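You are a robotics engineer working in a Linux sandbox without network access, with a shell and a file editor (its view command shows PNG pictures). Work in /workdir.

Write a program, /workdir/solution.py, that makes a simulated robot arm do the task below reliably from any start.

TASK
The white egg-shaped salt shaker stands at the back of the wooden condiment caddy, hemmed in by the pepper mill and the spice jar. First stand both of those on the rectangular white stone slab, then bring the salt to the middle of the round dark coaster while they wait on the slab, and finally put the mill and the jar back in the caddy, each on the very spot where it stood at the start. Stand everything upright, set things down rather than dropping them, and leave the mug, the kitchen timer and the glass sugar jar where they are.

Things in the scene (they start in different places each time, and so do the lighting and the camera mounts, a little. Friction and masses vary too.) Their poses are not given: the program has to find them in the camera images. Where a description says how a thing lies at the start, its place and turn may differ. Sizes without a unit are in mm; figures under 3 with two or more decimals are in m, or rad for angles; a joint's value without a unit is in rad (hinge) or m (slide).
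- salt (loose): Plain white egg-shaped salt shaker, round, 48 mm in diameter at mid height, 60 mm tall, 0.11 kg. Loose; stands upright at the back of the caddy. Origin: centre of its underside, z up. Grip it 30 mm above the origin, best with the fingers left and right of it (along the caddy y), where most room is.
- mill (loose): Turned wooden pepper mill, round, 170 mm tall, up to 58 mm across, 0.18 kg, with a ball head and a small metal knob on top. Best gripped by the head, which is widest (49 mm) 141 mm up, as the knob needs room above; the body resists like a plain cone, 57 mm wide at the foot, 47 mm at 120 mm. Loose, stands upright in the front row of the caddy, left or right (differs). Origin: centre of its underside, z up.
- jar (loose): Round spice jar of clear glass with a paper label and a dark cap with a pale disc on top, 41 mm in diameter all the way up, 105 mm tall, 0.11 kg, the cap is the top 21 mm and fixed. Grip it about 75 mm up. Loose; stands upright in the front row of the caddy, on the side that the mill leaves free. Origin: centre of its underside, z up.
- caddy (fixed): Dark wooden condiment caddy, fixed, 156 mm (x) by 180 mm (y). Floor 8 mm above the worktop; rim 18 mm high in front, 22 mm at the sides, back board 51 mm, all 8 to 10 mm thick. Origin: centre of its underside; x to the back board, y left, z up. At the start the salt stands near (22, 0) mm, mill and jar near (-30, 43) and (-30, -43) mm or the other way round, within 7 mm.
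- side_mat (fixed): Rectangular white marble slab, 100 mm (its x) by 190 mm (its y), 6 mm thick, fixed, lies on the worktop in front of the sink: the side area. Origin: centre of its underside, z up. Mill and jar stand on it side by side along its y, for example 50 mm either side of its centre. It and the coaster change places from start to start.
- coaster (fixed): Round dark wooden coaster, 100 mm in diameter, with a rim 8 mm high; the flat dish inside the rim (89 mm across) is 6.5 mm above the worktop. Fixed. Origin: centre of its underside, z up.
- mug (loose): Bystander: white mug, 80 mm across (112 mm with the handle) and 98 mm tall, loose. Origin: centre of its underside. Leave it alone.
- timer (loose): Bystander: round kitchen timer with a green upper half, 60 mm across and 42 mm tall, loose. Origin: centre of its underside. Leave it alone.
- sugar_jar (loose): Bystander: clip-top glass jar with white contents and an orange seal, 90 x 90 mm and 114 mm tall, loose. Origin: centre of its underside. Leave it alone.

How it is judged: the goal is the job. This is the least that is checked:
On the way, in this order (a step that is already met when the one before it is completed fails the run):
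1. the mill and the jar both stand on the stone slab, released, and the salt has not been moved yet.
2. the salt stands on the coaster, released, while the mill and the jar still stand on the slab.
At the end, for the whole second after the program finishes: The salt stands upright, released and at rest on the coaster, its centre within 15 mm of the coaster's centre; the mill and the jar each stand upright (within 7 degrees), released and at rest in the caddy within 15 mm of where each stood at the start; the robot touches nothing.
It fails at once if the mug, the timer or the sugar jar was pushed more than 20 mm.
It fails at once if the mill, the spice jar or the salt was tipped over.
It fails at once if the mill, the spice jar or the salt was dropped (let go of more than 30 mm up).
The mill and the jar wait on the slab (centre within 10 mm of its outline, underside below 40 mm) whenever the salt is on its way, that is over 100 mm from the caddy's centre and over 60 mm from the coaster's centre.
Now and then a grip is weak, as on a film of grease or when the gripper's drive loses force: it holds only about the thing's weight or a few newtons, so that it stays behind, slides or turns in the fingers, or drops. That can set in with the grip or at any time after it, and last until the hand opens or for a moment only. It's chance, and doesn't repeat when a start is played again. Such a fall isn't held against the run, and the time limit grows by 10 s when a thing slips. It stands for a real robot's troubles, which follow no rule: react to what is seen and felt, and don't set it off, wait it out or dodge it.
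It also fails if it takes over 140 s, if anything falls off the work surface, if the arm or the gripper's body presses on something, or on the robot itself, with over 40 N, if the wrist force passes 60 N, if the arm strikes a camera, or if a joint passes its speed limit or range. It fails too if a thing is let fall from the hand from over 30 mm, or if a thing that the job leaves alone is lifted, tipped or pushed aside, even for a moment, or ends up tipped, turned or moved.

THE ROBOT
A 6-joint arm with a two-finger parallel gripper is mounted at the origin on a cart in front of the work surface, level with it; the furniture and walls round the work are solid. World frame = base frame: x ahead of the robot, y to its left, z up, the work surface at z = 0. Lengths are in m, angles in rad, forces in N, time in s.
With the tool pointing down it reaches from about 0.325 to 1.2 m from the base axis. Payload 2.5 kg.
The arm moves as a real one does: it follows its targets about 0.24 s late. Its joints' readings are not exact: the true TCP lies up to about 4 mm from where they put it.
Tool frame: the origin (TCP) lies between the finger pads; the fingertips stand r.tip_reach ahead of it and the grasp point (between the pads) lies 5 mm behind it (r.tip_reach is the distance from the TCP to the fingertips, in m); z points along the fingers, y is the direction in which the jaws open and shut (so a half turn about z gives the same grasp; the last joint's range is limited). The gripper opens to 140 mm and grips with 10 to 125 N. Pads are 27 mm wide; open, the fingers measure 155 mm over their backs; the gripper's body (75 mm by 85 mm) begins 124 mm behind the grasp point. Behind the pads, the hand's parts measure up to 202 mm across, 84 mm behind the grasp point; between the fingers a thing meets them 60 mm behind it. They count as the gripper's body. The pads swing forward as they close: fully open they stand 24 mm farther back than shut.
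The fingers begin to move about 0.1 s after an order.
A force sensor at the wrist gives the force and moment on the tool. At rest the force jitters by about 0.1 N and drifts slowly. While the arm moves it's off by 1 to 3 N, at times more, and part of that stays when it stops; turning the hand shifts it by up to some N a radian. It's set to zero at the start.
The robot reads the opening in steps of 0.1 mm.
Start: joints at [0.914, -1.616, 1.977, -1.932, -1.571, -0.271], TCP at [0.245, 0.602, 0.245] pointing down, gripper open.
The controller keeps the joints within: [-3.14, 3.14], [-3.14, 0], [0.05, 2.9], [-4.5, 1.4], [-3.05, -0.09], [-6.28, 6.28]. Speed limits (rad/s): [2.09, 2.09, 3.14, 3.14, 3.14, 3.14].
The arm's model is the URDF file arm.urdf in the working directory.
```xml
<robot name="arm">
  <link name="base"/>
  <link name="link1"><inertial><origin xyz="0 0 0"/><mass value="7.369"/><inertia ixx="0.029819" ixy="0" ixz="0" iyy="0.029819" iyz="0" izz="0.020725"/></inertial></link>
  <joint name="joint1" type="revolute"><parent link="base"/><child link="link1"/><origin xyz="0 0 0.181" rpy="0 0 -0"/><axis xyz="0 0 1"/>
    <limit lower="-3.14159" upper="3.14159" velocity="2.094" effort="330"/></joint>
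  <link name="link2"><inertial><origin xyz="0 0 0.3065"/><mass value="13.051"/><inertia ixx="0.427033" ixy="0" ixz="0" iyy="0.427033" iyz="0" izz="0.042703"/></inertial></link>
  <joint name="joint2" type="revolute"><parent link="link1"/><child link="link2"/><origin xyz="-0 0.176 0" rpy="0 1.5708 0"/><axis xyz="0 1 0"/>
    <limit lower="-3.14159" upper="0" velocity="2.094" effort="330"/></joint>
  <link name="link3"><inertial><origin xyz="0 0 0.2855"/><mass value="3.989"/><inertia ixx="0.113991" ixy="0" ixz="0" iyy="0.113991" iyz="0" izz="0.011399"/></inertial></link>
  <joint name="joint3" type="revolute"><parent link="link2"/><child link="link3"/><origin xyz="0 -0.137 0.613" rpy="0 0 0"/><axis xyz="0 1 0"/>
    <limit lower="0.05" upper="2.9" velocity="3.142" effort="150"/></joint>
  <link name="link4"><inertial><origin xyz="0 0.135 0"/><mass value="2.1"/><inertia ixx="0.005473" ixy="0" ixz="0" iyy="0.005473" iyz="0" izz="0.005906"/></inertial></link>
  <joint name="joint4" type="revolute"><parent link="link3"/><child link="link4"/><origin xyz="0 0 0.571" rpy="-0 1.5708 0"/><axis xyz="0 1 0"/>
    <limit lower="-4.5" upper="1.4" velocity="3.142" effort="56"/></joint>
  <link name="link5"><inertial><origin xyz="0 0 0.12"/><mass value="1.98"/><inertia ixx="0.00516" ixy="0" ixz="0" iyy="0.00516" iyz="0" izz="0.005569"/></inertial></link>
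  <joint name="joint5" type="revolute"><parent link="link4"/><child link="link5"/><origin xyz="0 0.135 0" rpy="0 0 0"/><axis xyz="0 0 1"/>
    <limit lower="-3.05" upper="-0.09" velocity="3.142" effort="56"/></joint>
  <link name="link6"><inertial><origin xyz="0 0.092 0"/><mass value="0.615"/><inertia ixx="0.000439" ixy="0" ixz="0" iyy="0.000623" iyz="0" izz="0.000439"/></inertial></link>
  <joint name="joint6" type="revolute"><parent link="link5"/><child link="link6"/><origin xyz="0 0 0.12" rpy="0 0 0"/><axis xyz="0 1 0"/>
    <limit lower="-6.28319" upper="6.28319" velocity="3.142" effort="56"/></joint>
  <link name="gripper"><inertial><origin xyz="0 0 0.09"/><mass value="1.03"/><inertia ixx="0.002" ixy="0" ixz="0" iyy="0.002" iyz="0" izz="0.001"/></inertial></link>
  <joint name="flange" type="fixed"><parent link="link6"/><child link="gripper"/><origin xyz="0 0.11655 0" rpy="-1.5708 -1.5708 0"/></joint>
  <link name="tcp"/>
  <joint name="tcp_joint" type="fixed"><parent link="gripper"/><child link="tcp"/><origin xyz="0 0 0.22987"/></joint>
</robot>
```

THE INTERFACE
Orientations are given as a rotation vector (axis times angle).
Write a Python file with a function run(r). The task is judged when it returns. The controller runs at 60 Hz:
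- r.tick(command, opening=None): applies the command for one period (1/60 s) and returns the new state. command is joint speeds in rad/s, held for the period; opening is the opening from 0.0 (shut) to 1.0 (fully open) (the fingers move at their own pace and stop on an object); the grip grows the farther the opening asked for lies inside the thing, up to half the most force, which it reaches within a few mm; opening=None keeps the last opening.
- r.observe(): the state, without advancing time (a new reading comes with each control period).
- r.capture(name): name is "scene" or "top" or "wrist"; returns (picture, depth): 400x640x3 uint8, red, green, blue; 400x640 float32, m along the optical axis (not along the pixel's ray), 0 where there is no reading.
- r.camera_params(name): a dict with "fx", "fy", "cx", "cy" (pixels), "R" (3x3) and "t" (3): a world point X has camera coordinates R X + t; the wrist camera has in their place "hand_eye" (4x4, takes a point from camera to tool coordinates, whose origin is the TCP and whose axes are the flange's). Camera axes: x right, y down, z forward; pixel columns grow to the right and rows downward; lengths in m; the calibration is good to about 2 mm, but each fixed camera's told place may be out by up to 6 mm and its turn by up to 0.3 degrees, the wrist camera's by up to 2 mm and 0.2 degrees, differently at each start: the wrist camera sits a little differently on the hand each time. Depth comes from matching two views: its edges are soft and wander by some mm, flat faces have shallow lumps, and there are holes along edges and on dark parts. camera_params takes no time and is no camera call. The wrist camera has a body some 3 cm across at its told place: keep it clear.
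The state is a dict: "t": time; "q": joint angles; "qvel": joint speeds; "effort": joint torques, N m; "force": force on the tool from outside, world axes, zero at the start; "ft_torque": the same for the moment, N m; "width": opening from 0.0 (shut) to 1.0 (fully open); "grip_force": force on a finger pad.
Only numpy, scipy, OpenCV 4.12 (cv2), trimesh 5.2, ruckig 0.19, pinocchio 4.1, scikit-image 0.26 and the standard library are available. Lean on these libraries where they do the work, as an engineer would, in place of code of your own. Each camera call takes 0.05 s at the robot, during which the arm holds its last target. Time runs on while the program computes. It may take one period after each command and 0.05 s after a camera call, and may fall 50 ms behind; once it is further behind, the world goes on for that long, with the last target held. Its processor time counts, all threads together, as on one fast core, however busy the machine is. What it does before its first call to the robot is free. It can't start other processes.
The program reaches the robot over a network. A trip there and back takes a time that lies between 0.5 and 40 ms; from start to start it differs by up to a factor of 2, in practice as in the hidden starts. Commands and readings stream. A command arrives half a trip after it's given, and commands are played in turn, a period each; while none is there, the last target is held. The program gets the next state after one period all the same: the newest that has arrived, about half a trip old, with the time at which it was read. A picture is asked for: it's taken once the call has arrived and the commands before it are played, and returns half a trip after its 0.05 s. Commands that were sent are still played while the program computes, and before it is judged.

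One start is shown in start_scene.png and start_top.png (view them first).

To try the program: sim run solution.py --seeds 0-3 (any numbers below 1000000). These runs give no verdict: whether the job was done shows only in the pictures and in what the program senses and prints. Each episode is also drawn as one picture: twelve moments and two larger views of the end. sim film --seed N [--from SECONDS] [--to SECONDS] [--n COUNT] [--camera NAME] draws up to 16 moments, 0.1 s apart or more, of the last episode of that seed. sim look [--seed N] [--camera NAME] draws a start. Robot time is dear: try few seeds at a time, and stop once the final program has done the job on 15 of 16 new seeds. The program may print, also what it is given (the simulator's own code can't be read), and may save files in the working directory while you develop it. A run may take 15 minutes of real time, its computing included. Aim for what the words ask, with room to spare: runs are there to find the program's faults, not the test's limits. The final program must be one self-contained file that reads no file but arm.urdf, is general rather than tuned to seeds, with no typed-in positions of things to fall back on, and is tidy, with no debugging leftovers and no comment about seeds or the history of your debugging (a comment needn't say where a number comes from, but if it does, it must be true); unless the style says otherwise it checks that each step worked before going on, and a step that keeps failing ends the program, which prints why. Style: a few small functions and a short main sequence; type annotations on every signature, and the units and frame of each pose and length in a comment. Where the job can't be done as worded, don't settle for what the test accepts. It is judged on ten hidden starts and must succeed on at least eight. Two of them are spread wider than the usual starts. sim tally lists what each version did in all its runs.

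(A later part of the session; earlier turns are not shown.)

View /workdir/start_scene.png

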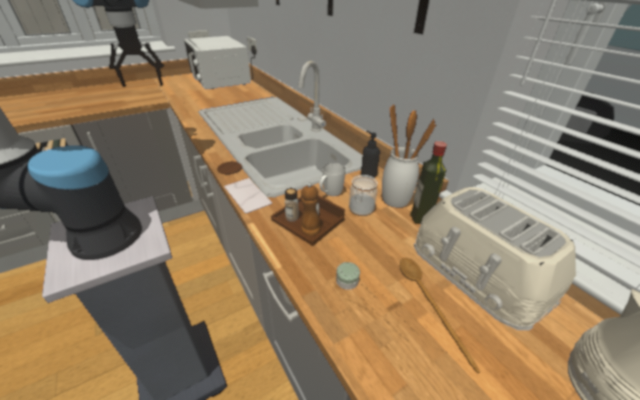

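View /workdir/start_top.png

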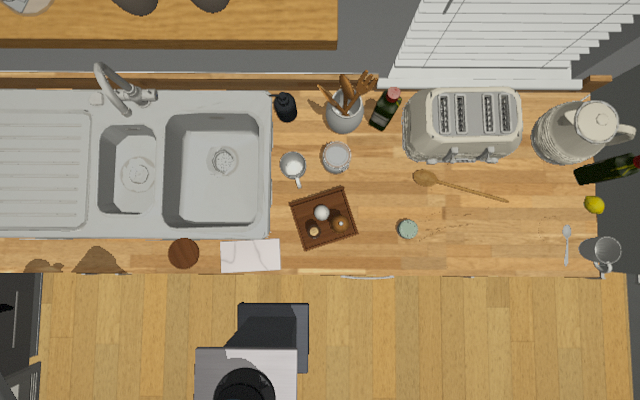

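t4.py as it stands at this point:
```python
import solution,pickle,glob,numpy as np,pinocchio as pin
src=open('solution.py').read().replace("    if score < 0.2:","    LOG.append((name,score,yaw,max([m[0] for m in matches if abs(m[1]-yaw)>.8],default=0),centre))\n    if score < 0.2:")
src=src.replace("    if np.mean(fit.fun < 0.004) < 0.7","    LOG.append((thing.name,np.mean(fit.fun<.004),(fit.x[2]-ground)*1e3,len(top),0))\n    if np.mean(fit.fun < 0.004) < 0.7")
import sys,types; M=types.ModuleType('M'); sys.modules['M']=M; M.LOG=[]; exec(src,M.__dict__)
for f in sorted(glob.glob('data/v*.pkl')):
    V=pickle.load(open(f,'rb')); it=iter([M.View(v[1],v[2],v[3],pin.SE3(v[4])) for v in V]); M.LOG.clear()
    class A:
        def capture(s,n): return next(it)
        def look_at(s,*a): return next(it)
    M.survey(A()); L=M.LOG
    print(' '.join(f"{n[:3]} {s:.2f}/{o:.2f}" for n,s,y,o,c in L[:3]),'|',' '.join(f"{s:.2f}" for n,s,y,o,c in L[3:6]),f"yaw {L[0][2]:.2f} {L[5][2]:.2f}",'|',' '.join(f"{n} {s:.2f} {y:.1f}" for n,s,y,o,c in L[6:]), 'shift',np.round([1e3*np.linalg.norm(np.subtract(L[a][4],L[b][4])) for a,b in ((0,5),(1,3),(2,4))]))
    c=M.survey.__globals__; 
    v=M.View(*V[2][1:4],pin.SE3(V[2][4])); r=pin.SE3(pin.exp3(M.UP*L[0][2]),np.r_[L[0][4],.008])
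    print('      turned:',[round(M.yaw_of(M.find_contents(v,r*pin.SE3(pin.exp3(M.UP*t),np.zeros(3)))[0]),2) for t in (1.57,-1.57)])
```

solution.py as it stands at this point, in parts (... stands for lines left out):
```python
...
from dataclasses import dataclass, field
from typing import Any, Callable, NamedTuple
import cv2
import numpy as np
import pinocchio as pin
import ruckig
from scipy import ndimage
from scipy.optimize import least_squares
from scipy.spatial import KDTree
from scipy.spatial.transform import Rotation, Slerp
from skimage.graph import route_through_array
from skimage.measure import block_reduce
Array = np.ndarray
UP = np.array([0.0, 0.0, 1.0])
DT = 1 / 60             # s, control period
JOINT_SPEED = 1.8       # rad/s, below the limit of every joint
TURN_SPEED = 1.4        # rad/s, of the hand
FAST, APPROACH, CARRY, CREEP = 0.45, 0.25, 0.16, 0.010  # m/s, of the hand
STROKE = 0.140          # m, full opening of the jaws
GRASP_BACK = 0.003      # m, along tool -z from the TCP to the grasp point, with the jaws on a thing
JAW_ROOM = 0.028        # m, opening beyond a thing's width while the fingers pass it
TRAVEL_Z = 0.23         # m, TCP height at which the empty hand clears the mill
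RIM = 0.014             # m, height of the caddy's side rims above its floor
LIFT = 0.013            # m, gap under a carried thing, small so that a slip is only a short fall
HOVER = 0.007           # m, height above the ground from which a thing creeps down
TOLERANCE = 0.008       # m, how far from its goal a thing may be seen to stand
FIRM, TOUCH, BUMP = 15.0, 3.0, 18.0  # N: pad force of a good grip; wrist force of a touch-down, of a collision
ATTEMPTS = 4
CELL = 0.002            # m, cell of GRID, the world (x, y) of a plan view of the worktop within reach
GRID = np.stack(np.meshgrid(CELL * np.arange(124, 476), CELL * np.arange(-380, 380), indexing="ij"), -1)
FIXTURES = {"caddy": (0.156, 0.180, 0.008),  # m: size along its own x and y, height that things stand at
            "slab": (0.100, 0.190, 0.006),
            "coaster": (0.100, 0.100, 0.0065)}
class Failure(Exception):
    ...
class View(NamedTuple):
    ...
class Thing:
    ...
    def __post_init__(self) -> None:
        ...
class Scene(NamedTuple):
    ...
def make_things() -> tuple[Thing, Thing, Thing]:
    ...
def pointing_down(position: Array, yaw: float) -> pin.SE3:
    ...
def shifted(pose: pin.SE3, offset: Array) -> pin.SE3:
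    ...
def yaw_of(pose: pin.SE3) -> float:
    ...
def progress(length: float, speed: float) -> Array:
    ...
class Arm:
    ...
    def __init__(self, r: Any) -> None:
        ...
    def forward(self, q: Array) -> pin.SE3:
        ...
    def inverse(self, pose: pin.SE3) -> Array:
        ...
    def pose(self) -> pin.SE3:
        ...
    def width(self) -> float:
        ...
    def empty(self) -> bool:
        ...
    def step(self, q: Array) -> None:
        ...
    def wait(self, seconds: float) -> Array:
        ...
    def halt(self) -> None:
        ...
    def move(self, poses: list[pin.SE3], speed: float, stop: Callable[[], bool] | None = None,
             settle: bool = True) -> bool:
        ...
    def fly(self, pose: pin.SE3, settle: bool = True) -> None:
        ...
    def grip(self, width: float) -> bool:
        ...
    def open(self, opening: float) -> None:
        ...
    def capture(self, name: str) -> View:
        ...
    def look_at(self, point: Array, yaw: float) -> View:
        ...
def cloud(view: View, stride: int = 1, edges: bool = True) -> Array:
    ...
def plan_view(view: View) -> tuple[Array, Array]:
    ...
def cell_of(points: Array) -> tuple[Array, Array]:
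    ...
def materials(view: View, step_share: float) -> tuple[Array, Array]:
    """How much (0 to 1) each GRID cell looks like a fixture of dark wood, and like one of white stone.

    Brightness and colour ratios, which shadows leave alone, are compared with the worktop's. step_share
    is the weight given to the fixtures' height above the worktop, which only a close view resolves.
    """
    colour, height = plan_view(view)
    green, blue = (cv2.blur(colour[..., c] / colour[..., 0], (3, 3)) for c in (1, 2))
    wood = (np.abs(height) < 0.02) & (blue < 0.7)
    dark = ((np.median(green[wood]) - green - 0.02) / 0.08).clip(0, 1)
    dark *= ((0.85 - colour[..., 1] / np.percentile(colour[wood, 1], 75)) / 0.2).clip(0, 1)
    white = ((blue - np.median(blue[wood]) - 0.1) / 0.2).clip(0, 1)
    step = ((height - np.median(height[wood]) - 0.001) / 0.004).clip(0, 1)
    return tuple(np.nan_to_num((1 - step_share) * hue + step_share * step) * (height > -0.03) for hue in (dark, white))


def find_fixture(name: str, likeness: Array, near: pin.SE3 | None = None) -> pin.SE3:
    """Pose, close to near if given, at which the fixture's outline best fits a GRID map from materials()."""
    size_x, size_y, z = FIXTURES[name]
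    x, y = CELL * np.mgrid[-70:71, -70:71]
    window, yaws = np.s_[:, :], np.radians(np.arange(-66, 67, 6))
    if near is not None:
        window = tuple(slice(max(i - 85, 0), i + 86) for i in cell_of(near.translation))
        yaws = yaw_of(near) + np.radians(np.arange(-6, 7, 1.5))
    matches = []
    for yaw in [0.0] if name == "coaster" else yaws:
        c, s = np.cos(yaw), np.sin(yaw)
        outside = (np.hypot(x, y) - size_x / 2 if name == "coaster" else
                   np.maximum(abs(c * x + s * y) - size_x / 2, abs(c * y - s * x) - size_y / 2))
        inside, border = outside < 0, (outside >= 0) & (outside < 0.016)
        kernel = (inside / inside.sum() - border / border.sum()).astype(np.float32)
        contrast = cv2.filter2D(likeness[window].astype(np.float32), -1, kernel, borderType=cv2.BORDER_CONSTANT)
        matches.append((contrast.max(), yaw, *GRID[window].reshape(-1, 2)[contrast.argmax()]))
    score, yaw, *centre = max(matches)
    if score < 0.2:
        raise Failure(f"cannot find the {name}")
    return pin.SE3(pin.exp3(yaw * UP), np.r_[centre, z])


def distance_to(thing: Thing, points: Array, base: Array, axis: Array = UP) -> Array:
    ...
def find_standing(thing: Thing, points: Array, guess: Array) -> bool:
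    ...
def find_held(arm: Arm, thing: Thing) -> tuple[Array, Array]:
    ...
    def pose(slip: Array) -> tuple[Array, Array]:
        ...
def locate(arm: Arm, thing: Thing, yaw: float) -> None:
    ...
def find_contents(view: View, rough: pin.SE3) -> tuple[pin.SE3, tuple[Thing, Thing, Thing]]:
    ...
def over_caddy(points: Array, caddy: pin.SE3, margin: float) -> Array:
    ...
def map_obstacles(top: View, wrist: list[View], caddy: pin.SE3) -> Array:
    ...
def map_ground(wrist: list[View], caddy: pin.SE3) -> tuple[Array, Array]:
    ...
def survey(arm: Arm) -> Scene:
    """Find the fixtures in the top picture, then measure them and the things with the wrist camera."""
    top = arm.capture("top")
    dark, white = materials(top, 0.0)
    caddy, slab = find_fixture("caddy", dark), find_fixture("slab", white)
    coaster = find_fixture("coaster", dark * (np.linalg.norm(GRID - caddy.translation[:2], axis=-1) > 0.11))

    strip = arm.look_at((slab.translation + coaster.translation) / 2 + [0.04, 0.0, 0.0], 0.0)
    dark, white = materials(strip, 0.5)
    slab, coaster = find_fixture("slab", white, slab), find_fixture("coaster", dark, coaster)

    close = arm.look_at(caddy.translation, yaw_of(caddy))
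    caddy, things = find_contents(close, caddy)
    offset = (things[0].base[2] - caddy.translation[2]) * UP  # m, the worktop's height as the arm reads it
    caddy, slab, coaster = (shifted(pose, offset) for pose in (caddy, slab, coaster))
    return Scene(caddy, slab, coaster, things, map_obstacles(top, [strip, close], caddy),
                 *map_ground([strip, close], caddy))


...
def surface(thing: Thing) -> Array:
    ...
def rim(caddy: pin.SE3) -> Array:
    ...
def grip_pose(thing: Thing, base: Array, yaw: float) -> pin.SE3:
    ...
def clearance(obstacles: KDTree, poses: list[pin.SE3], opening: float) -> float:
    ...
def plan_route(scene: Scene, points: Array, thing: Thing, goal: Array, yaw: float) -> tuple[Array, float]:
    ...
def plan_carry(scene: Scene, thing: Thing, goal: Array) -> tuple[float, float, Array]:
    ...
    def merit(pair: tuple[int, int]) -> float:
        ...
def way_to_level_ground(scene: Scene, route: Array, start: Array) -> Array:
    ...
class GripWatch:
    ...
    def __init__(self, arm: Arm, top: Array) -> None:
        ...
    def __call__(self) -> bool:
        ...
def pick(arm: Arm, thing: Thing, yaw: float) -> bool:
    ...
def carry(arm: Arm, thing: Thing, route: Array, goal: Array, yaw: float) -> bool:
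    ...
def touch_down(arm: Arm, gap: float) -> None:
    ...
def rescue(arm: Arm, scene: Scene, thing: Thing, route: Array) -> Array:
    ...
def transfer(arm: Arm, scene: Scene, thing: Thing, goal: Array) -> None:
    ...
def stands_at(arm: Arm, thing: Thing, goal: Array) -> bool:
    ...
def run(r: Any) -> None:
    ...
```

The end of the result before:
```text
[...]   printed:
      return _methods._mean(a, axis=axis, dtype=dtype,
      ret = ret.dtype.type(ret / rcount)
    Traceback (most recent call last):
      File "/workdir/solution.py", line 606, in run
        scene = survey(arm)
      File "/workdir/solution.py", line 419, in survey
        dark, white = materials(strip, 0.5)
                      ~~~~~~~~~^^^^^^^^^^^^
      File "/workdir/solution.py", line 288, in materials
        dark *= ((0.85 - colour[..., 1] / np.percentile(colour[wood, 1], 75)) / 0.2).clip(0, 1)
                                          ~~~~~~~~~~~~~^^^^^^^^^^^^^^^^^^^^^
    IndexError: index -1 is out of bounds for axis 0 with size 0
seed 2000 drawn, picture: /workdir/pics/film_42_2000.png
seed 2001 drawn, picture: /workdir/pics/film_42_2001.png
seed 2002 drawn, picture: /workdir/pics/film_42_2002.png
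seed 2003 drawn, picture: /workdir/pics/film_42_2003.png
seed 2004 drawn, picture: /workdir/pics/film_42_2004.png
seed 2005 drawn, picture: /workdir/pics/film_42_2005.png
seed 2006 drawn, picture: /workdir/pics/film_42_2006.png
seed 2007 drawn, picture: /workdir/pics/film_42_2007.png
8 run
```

```bash
cd /workdir; cat solution.py devtail.py > dev.py; sim run dev.py --seeds 2007 | head -5; python - <<'E'
from solution import *
import pickle,glob,os
f=max(glob.glob('data/v*.pkl'),key=os.path.getmtime); V=pickle.load(open(f,'rb')); print(f)
cv2.imwrite('pics/a.png',np.hstack([v[1][...,::-1] for v in V[:2]]))
for v in V[:2]:
    c,h=plan_view(View(v[1],v[2],v[3],pin.SE3(v[4]))); m=np.abs(h)<.02
    print(m.sum(),[np.percentile((c[...,k]/c[...,0])[m],[1,10,30,50,70,90]).round(2) for k in (1,2)])
E
```

View /workdir/pics/a.png

```text
seed 2007: stopped at 3.35 s: the program stopped with an error, or used up its computing time (3.35 s, 0.56 s of it while the program computed)
  peaks (forces smoothed over 0.04 s; joint_speed as a share of its limit): {'wrist_N': 1.8, 'joint_speed': 0.41}
  printed:
    numpy/_core/fromnumeric.py:3860: RuntimeWarning: Mean of empty slice.
      return _methods._mean(a, axis=axis, dtype=dtype,
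data/v16621.4729.pkl
145054 [array([0.59, 0.77, 0.8 , 0.83, 1.01, 1.02]), array([0.35, 0.48, 0.53, 0.56, 1.  , 1.01])]
53588 [array([0.58, 0.71, 0.73, 0.75, 0.87, 1.  ]), array([0.37, 0.46, 0.49, 0.5 , 0.67, 0.97])]
```

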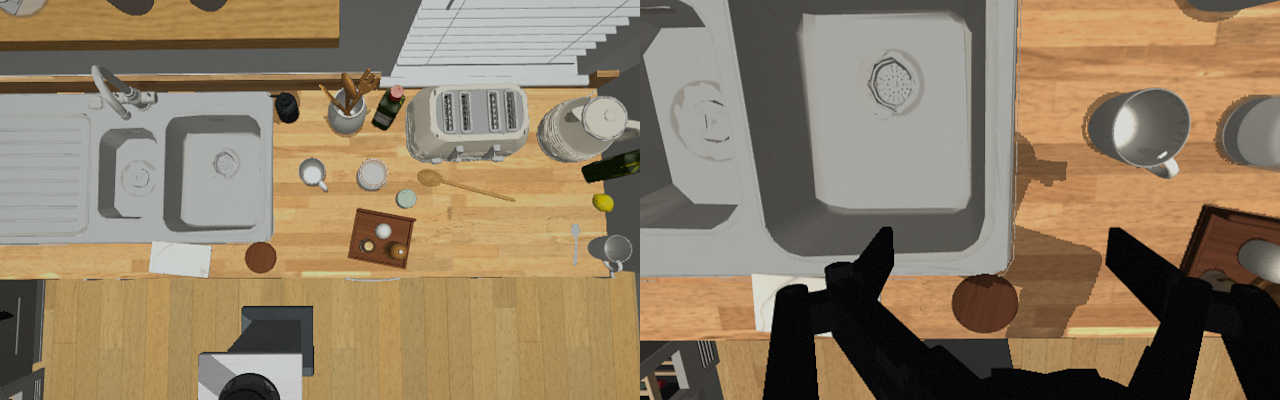

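```bash
cd /workdir; python - <<'E'
from solution import *
import pickle,glob,os
V=pickle.load(open('data/v16621.4729.pkl','rb')); rows=[]
for v in V[:2]:
    v=View(v[1],v[2],v[3],pin.SE3(v[4])); c,h=plan_view(v)
    print(np.isnan(c[...,0]).mean(),np.isnan(cv2.blur(c[...,1]/c[...,0],(3,3))).mean(),np.isnan(cv2.GaussianBlur(c[...,1]/c[...,0],(3,3),0)).mean())
v=V[0]; v=View(v[1],v[2],v[3],pin.SE3(v[4])); d,w=materials(v,0); c,h=plan_view(v)
for n,m in (('caddy',d),('slab',w),('coaster',d)): print(n,find_fixture(n,m).translation)
cv2.imwrite('pics/a.png',np.hstack([np.nan_to_num(c-1).astype('u1')[::-1,::-1,::-1],(np.dstack([w,w*.5+d*.5,d])*255).astype('u1')[::-1,::-1]]))
E
```

View /workdir/pics/a.png

```text
0.0 0.0 0.0
0.5105300538277512 1.0 0.5165707236842105
caddy [ 0.502 -0.404  0.008]
slab [0.902 0.028 0.006]
coaster [ 0.446  -0.03    0.0065]
```

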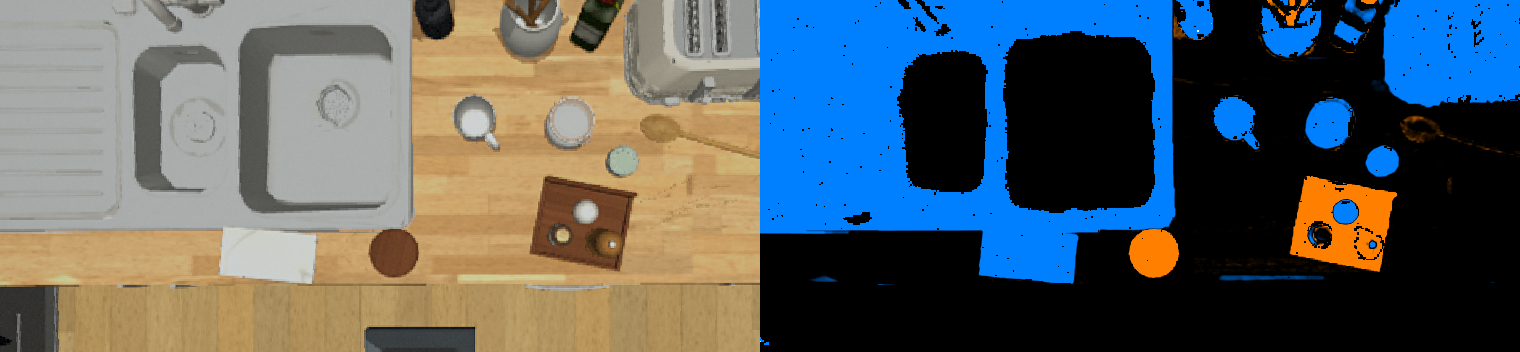

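```bash
cd /workdir; python - <<'E'
s=open('solution.py').read()
def rep(a,b):
    global s
    assert a in s,a
    s=s.replace(a,b)
rep('cv2.blur(colour[..., c] / colour[..., 0], (3, 3))','cv2.GaussianBlur(colour[..., c] / colour[..., 0], (3, 3), 1.0)')
rep('''    wood = (np.abs(height) < 0.02) & (blue < 0.7)
''','''    flat = np.abs(height) < 0.02
    wood = flat & (blue <= max(0.7, np.nanpercentile(blue[flat], 20)))
''')
rep('''near: pin.SE3 | None = None) -> pin.SE3:
    """Pose, close to near if given, at which the fixture's outline best fits a GRID map from materials()."""
''','''near: pin.SE3 | None = None, within: Array | bool = True) -> pin.SE3:
    """Pose at which the fixture's outline best fits a GRID map from materials().

    The search keeps close to the pose near, if given, and to centres in the GRID mask within.
    """
''')
rep('''borderType=cv2.BORDER_CONSTANT)
''','''borderType=cv2.BORDER_REPLICATE)
        contrast *= np.broadcast_to(within, likeness.shape)[window]
''')
rep('''    caddy, slab = find_fixture("caddy", dark), find_fixture("slab", white)
    coaster = find_fixture("coaster", dark * (np.linalg.norm(GRID - caddy.translation[:2], axis=-1) > 0.11))
''','''    caddy = find_fixture("caddy", dark)
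    coaster = find_fixture("coaster", dark, within=~over_caddy(GRID, caddy, 0.03))
    slab = find_fixture("slab", white, within=np.abs(GRID[..., 0] - coaster.translation[0]) < 0.08)  # same strip
''')
open('solution.py','w').write(s)
E
cat > t6.py <<'E'
import pickle,glob,numpy as np,pinocchio as pin,sys,types
src=open('solution.py').read().replace("    matches = []","    matches = []; CM=[]").replace("        matches.append(","        CM.append(contrast)\n        matches.append(")
src=src.replace("    if score < 0.2:","    far=np.linalg.norm(GRID[window]-centre,axis=-1)>.09; LOG.append((name,score,np.max(CM,0)[far].max(),centre))\n    if score < 0.2:")
M=types.ModuleType('M'); sys.modules['M']=M; M.LOG=[]; exec(src,M.__dict__)
for f in sorted(glob.glob('data/v*.pkl')):
    V=pickle.load(open(f,'rb')); it=iter([M.View(v[1],v[2],v[3],pin.SE3(v[4])) for v in V]); M.LOG.clear()
    class A:
        def capture(s,n): return next(it)
        def look_at(s,*a): return next(it)
    try: M.survey(A()); e=''
    except (M.Failure,StopIteration) as x: e=repr(x)
    L=M.LOG; print(' '.join(f"{n[:3]} {s:.2f}/{o:.2f}" for n,s,o,c in L),np.round(L[2][3],3),np.round(L[3][3],3) if len(L)>3 else '',e)
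E
python t6.py; awk 'length>120' solution.py
```

```text
cad 0.65/0.29 coa 0.94/0.25 sla 0.70/0.48 sla 0.73/0.27 coa 0.86/0.20 cad 0.53/0.16 [ 0.442 -0.016] [ 0.448 -0.016] 
cad 0.67/0.29 coa 0.95/0.22 sla 0.71/0.42 sla 0.75/0.30 coa 0.88/0.19 cad 0.50/0.16 [ 0.444 -0.042] [ 0.446 -0.032] 
cad 0.59/0.29 coa 0.95/0.17 sla 0.72/0.49 sla 0.74/0.28 coa 0.87/0.17 cad 0.50/0.19 [ 0.446 -0.012] [ 0.44  -0.012] 
cad 0.66/0.27 coa 0.95/0.16 sla 0.59/0.41 sla 0.63/0.41 coa 0.89/0.26 cad 0.49/0.18 [0.444 0.22 ] [0.446 0.226] 
cad 0.65/0.29 coa 0.94/0.16 sla 0.73/0.44 sla 0.74/0.26 coa 0.89/0.16 cad 0.51/0.20 [ 0.446 -0.022] [ 0.446 -0.018] 
cad 0.66/0.28 coa 0.95/0.38 sla 0.60/0.38 sla 0.65/0.36 coa 0.89/0.17 cad 0.50/0.16 [0.444 0.212] [0.444 0.216] 
cad 0.64/0.28 coa 0.96/0.30 sla 0.63/0.38 sla 0.64/0.40 coa 0.86/0.21 cad 0.46/0.16 [0.452 0.234] [0.444 0.234] 
cad 0.65/0.28 coa 0.94/0.14 sla 0.68/0.42 sla 0.70/0.26 coa 0.87/0.17 cad 0.49/0.19 [0.45  0.002] [0.448 0.   ] 
cad 0.53/0.28 coa 0.95/0.18 sla 0.65/0.43 sla 0.69/0.33 coa 0.85/0.43 cad 0.50/0.13 [0.43 0.23] [0.436 0.234] 
cad 0.72/0.28 coa 0.95/0.18 sla 0.69/0.45 sla 0.71/0.26 coa 0.84/0.20 cad 0.49/0.14 [ 0.448 -0.002] [ 0.448 -0.002] 
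cad 0.68/0.24 coa 0.78/0.16 sla 0.70/0.44 sla 0.73/0.24 coa 0.86/0.22 cad 0.51/0.15 [0.442 0.   ] [0.442 0.004] 
cad 0.65/0.27 coa 0.95/0.14 sla 0.60/0.44 sla 0.63/0.43 coa 0.57/0.24 cad 0.36/0.14 [0.438 0.224] [0.442 0.222] 
cad 0.60/0.26 coa 0.92/0.13 sla 0.63/0.42 sla 0.66/0.39 coa 0.88/0.17 cad 0.47/0.18 [0.434 0.216] [0.44  0.216] 
cad 0.62/0.28 coa 0.96/0.15 sla 0.61/0.38 sla 0.64/0.44 coa 0.88/0.20 cad 0.49/0.20 [0.44  0.208] [0.442 0.21 ] 
cad 0.66/0.29 coa 0.95/0.24 sla 0.76/0.49 sla 0.77/0.25 coa 0.84/0.23 cad 0.48/0.15 [ 0.434 -0.014] [ 0.438 -0.006] 
cad 0.66/0.29 coa 0.95/0.24 sla 0.76/0.49 sla 0.77/0.25 coa 0.84/0.23 cad 0.48/0.15 [ 0.434 -0.014] [ 0.438 -0.006] 
cad 0.62/0.28 coa 0.96/0.15 sla 0.61/0.38 sla 0.63/0.43 coa 0.87/0.20 cad 0.49/0.20 [0.44  0.208] [0.44 0.21] 
cad 0.60/0.26 coa 0.92/0.13 sla 0.63/0.42 sla 0.67/0.39 coa 0.88/0.17 cad 0.48/0.16 [0.434 0.216] [0.44  0.216] 
cad 0.67/0.28 coa 0.95/0.15 sla 0.61/0.42 sla 0.64/0.39 coa 0.86/0.37 cad 0.49/0.15 [0.448 0.224] [0.444 0.222] 
cad 0.60/0.26 coa 0.92/0.13 sla 0.63/0.42 sla 0.67/0.39 coa 0.88/0.22 cad 0.48/0.17 [0.434 0.216] [0.44  0.216] 
cad 0.56/0.24 coa 0.86/0.09 sla 0.61/0.42 sla 0.63/0.38 coa 0.80/0.19 cad 0.48/0.15 [0.444 0.21 ] [0.444 0.224] 
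cad 0.60/0.26 coa 0.88/0.13 sla 0.70/0.47 sla 0.75/0.23 coa 0.87/0.18 cad 0.52/0.19 [ 0.452 -0.026] [ 0.45  -0.028] 
cad 0.68/0.28 coa 0.95/0.15 sla 0.72/0.46 sla 0.74/0.26 coa 0.88/0.17 cad 0.48/0.14 [ 0.448 -0.032] [ 0.448 -0.028] 
cad 0.68/0.28 coa 0.95/0.18 sla 0.63/0.45 sla 0.49/0.36 coa 0.89/0.14 [0.44  0.222] [0.322 0.06 ] StopIteration()
```

```bash
cd /workdir; md5sum solution.py; sim run solution.py --seeds 2007,3000-3006 | grep -v "printed:\|drawn"
```

```text
8fa92f537dd16887bc97ae6434d1a05a  solution.py
seed 2007: ran (101.51 s, 2.26 s of it while the program computed)
  peaks (forces smoothed over 0.04 s; joint_speed as a share of its limit): {'wrist_N': 18.51, 'joint_speed': 0.57}
    Done: the salt is on the coaster, the mill and the jar are back in the caddy.
seed 3000: ran (91.12 s, 2.25 s of it while the program computed)
  peaks (forces smoothed over 0.04 s; joint_speed as a share of its limit): {'wrist_N': 17.51, 'joint_speed': 0.57}
    Done: the salt is on the coaster, the mill and the jar are back in the caddy.
seed 3001: ran (87.99 s, 2.22 s of it while the program computed)
  peaks (forces smoothed over 0.04 s; joint_speed as a share of its limit): {'wrist_N': 16.31, 'joint_speed': 0.54}
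    Done: the salt is on the coaster, the mill and the jar are back in the caddy.
seed 3002: ran (91.9 s, 2.12 s of it while the program computed)
  peaks (forces smoothed over 0.04 s; joint_speed as a share of its limit): {'wrist_N': 16.33, 'joint_speed': 0.55}
    Done: the salt is on the coaster, the mill and the jar are back in the caddy.
seed 3003: ran (85.53 s, 2.2 s of it while the program computed)
  peaks (forces smoothed over 0.04 s; joint_speed as a share of its limit): {'wrist_N': 17.77, 'joint_speed': 0.53}
    Done: the salt is on the coaster, the mill and the jar are back in the caddy.
seed 3004: ran (94.13 s, 2.17 s of it while the program computed)
  peaks (forces smoothed over 0.04 s; joint_speed as a share of its limit): {'wrist_N': 18.59, 'joint_speed': 0.54}
    Done: the salt is on the coaster, the mill and the jar are back in the caddy.
seed 3005: ran (92.39 s, 2.22 s of it while the program computed)
  peaks (forces smoothed over 0.04 s; joint_speed as a share of its limit): {'wrist_N': 18.66, 'joint_speed': 0.57}
    Done: the salt is on the coaster, the mill and the jar are back in the caddy.
seed 3006: ran (96.05 s, 2.15 s of it while the program computed)
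  peaks (forces smoothed over 0.04 s; joint_speed as a share of its limit): {'wrist_N': 16.4, 'joint_speed': 0.57}
    Done: the salt is on the coaster, the mill and the jar are back in the caddy.
8 run
```

```bash
cd /workdir; sim run solution.py --seeds 3007-3015 | grep -v "printed:\|drawn"; python - <<'E'
import cv2,glob,numpy as np
T=[]
for s in range(3000,3016):
    im=cv2.imread(sorted(glob.glob(f'pics/film_*_{s}.png'))[-1]); a=im[675:,:600]; b=im[675+150:675+350,600+100:600+500]
    t=np.vstack([cv2.resize(a,(400,300)),b]); cv2.putText(t,str(s),(330,20),0,.6,(0,255,255),2); T.append(t)
cv2.imwrite('pics/a.png',np.vstack([np.hstack(T[i:i+4]) for i in range(0,16,4)]))
E
sim tally
```

View /workdir/pics/a.png

```text
seed 3007: ran (92.83 s, 2.17 s of it while the program computed)
  peaks (forces smoothed over 0.04 s; joint_speed as a share of its limit): {'wrist_N': 21.02, 'joint_speed': 0.55}
    Done: the salt is on the coaster, the mill and the jar are back in the caddy.
seed 3008: ran (90.13 s, 2.21 s of it while the program computed)
  peaks (forces smoothed over 0.04 s; joint_speed as a share of its limit): {'wrist_N': 14.37, 'joint_speed': 0.55}
    Done: the salt is on the coaster, the mill and the jar are back in the caddy.
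seed 3009: ran (108.79 s, 2.77 s of it while the program computed)
  peaks (forces smoothed over 0.04 s; joint_speed as a share of its limit): {'wrist_N': 16.97, 'joint_speed': 0.57}
    No firm grip on the salt.
    No firm grip on the salt.
    Done: the salt is on the coaster, the mill and the jar are back in the caddy.
seed 3010: ran (91.17 s, 2.2 s of it while the program computed)
  peaks (forces smoothed over 0.04 s; joint_speed as a share of its limit): {'wrist_N': 16.16, 'joint_speed': 0.57}
    Done: the salt is on the coaster, the mill and the jar are back in the caddy.
seed 3011: ran (84.77 s, 2.16 s of it while the program computed)
  peaks (forces smoothed over 0.04 s; joint_speed as a share of its limit): {'wrist_N': 20.79, 'joint_speed': 0.56}
    Done: the salt is on the coaster, the mill and the jar are back in the caddy.
seed 3012: ran (98.81 s, 2.58 s of it while the program computed)
  peaks (forces smoothed over 0.04 s; joint_speed as a share of its limit): {'wrist_N': 17.8, 'joint_speed': 0.59}
    No firm grip on the salt.
    Done: the salt is on the coaster, the mill and the jar are back in the caddy.
seed 3013: ran (93.34 s, 2.12 s of it while the program computed)
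  peaks (forces smoothed over 0.04 s; joint_speed as a share of its limit): {'wrist_N': 17.67, 'joint_speed': 0.57}
    Done: the salt is on the coaster, the mill and the jar are back in the caddy.
seed 3014: ran (88.55 s, 2.13 s of it while the program computed)
  peaks (forces smoothed over 0.04 s; joint_speed as a share of its limit): {'wrist_N': 17.94, 'joint_speed': 0.58}
    Done: the salt is on the coaster, the mill and the jar are back in the caddy.
seed 3015: ran (92.03 s, 2.17 s of it while the program computed)
  peaks (forces smoothed over 0.04 s; joint_speed as a share of its limit): {'wrist_N': 16.19, 'joint_speed': 0.6}
    Done: the salt is on the coaster, the mill and the jar are back in the caddy.
9 run
version 1, grab.py: 6 runs, on seeds 0-5; peak wrist force 0 N, highest fall 0 mm, largest shift of a thing to be left alone 0 mm
version 2, ex1.py: 2 runs, on seeds 0-1; peak wrist force 1 N, highest fall 0 mm, largest shift of a thing to be left alone 0 mm
version 3, dev.py: 2 runs, on seeds 0-1; peak wrist force 16 N, highest fall 0 mm, largest shift of a thing to be left alone 5 mm
version 4, dev.py: 8 runs, on seeds 2-9; peak wrist force 21 N, highest fall 0 mm, largest shift of a thing to be left alone 11 mm
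version 5, inj.py: 4 runs, on seeds 10-13; peak wrist force 60 N, highest fall 742 mm, largest shift of a thing to be left alone 1068 mm
version 6, inj.py: 4 runs, on seeds 14-17; peak wrist force 16 N, highest fall 19 mm, largest shift of a thing to be left alone 310 mm
version 7, inj.py: 4 runs, on seeds 15-18; peak wrist force 18 N, highest fall 14 mm, largest shift of a thing to be left alone 524 mm
version 8, dev.py: 4 runs, on seeds 17,100-102; peak wrist force 22 N, highest fall 0 mm, largest shift of a thing to be left alone 2 mm
version 9, solution.py: 8 runs, on seeds 2000-2007; peak wrist force 19 N, highest fall 0 mm, largest shift of a thing to be left alone 3 mm
version 10, dev.py: 1 runs, on seeds 2007; peak wrist force 2 N, highest fall 0 mm, largest shift of a thing to be left alone 0 mm
version 11, solution.py as it stands: 17 runs, on seeds 2007,3000-3015; peak wrist force 21 N, highest fall 0 mm, largest shift of a thing to be left alone 5 mm
```

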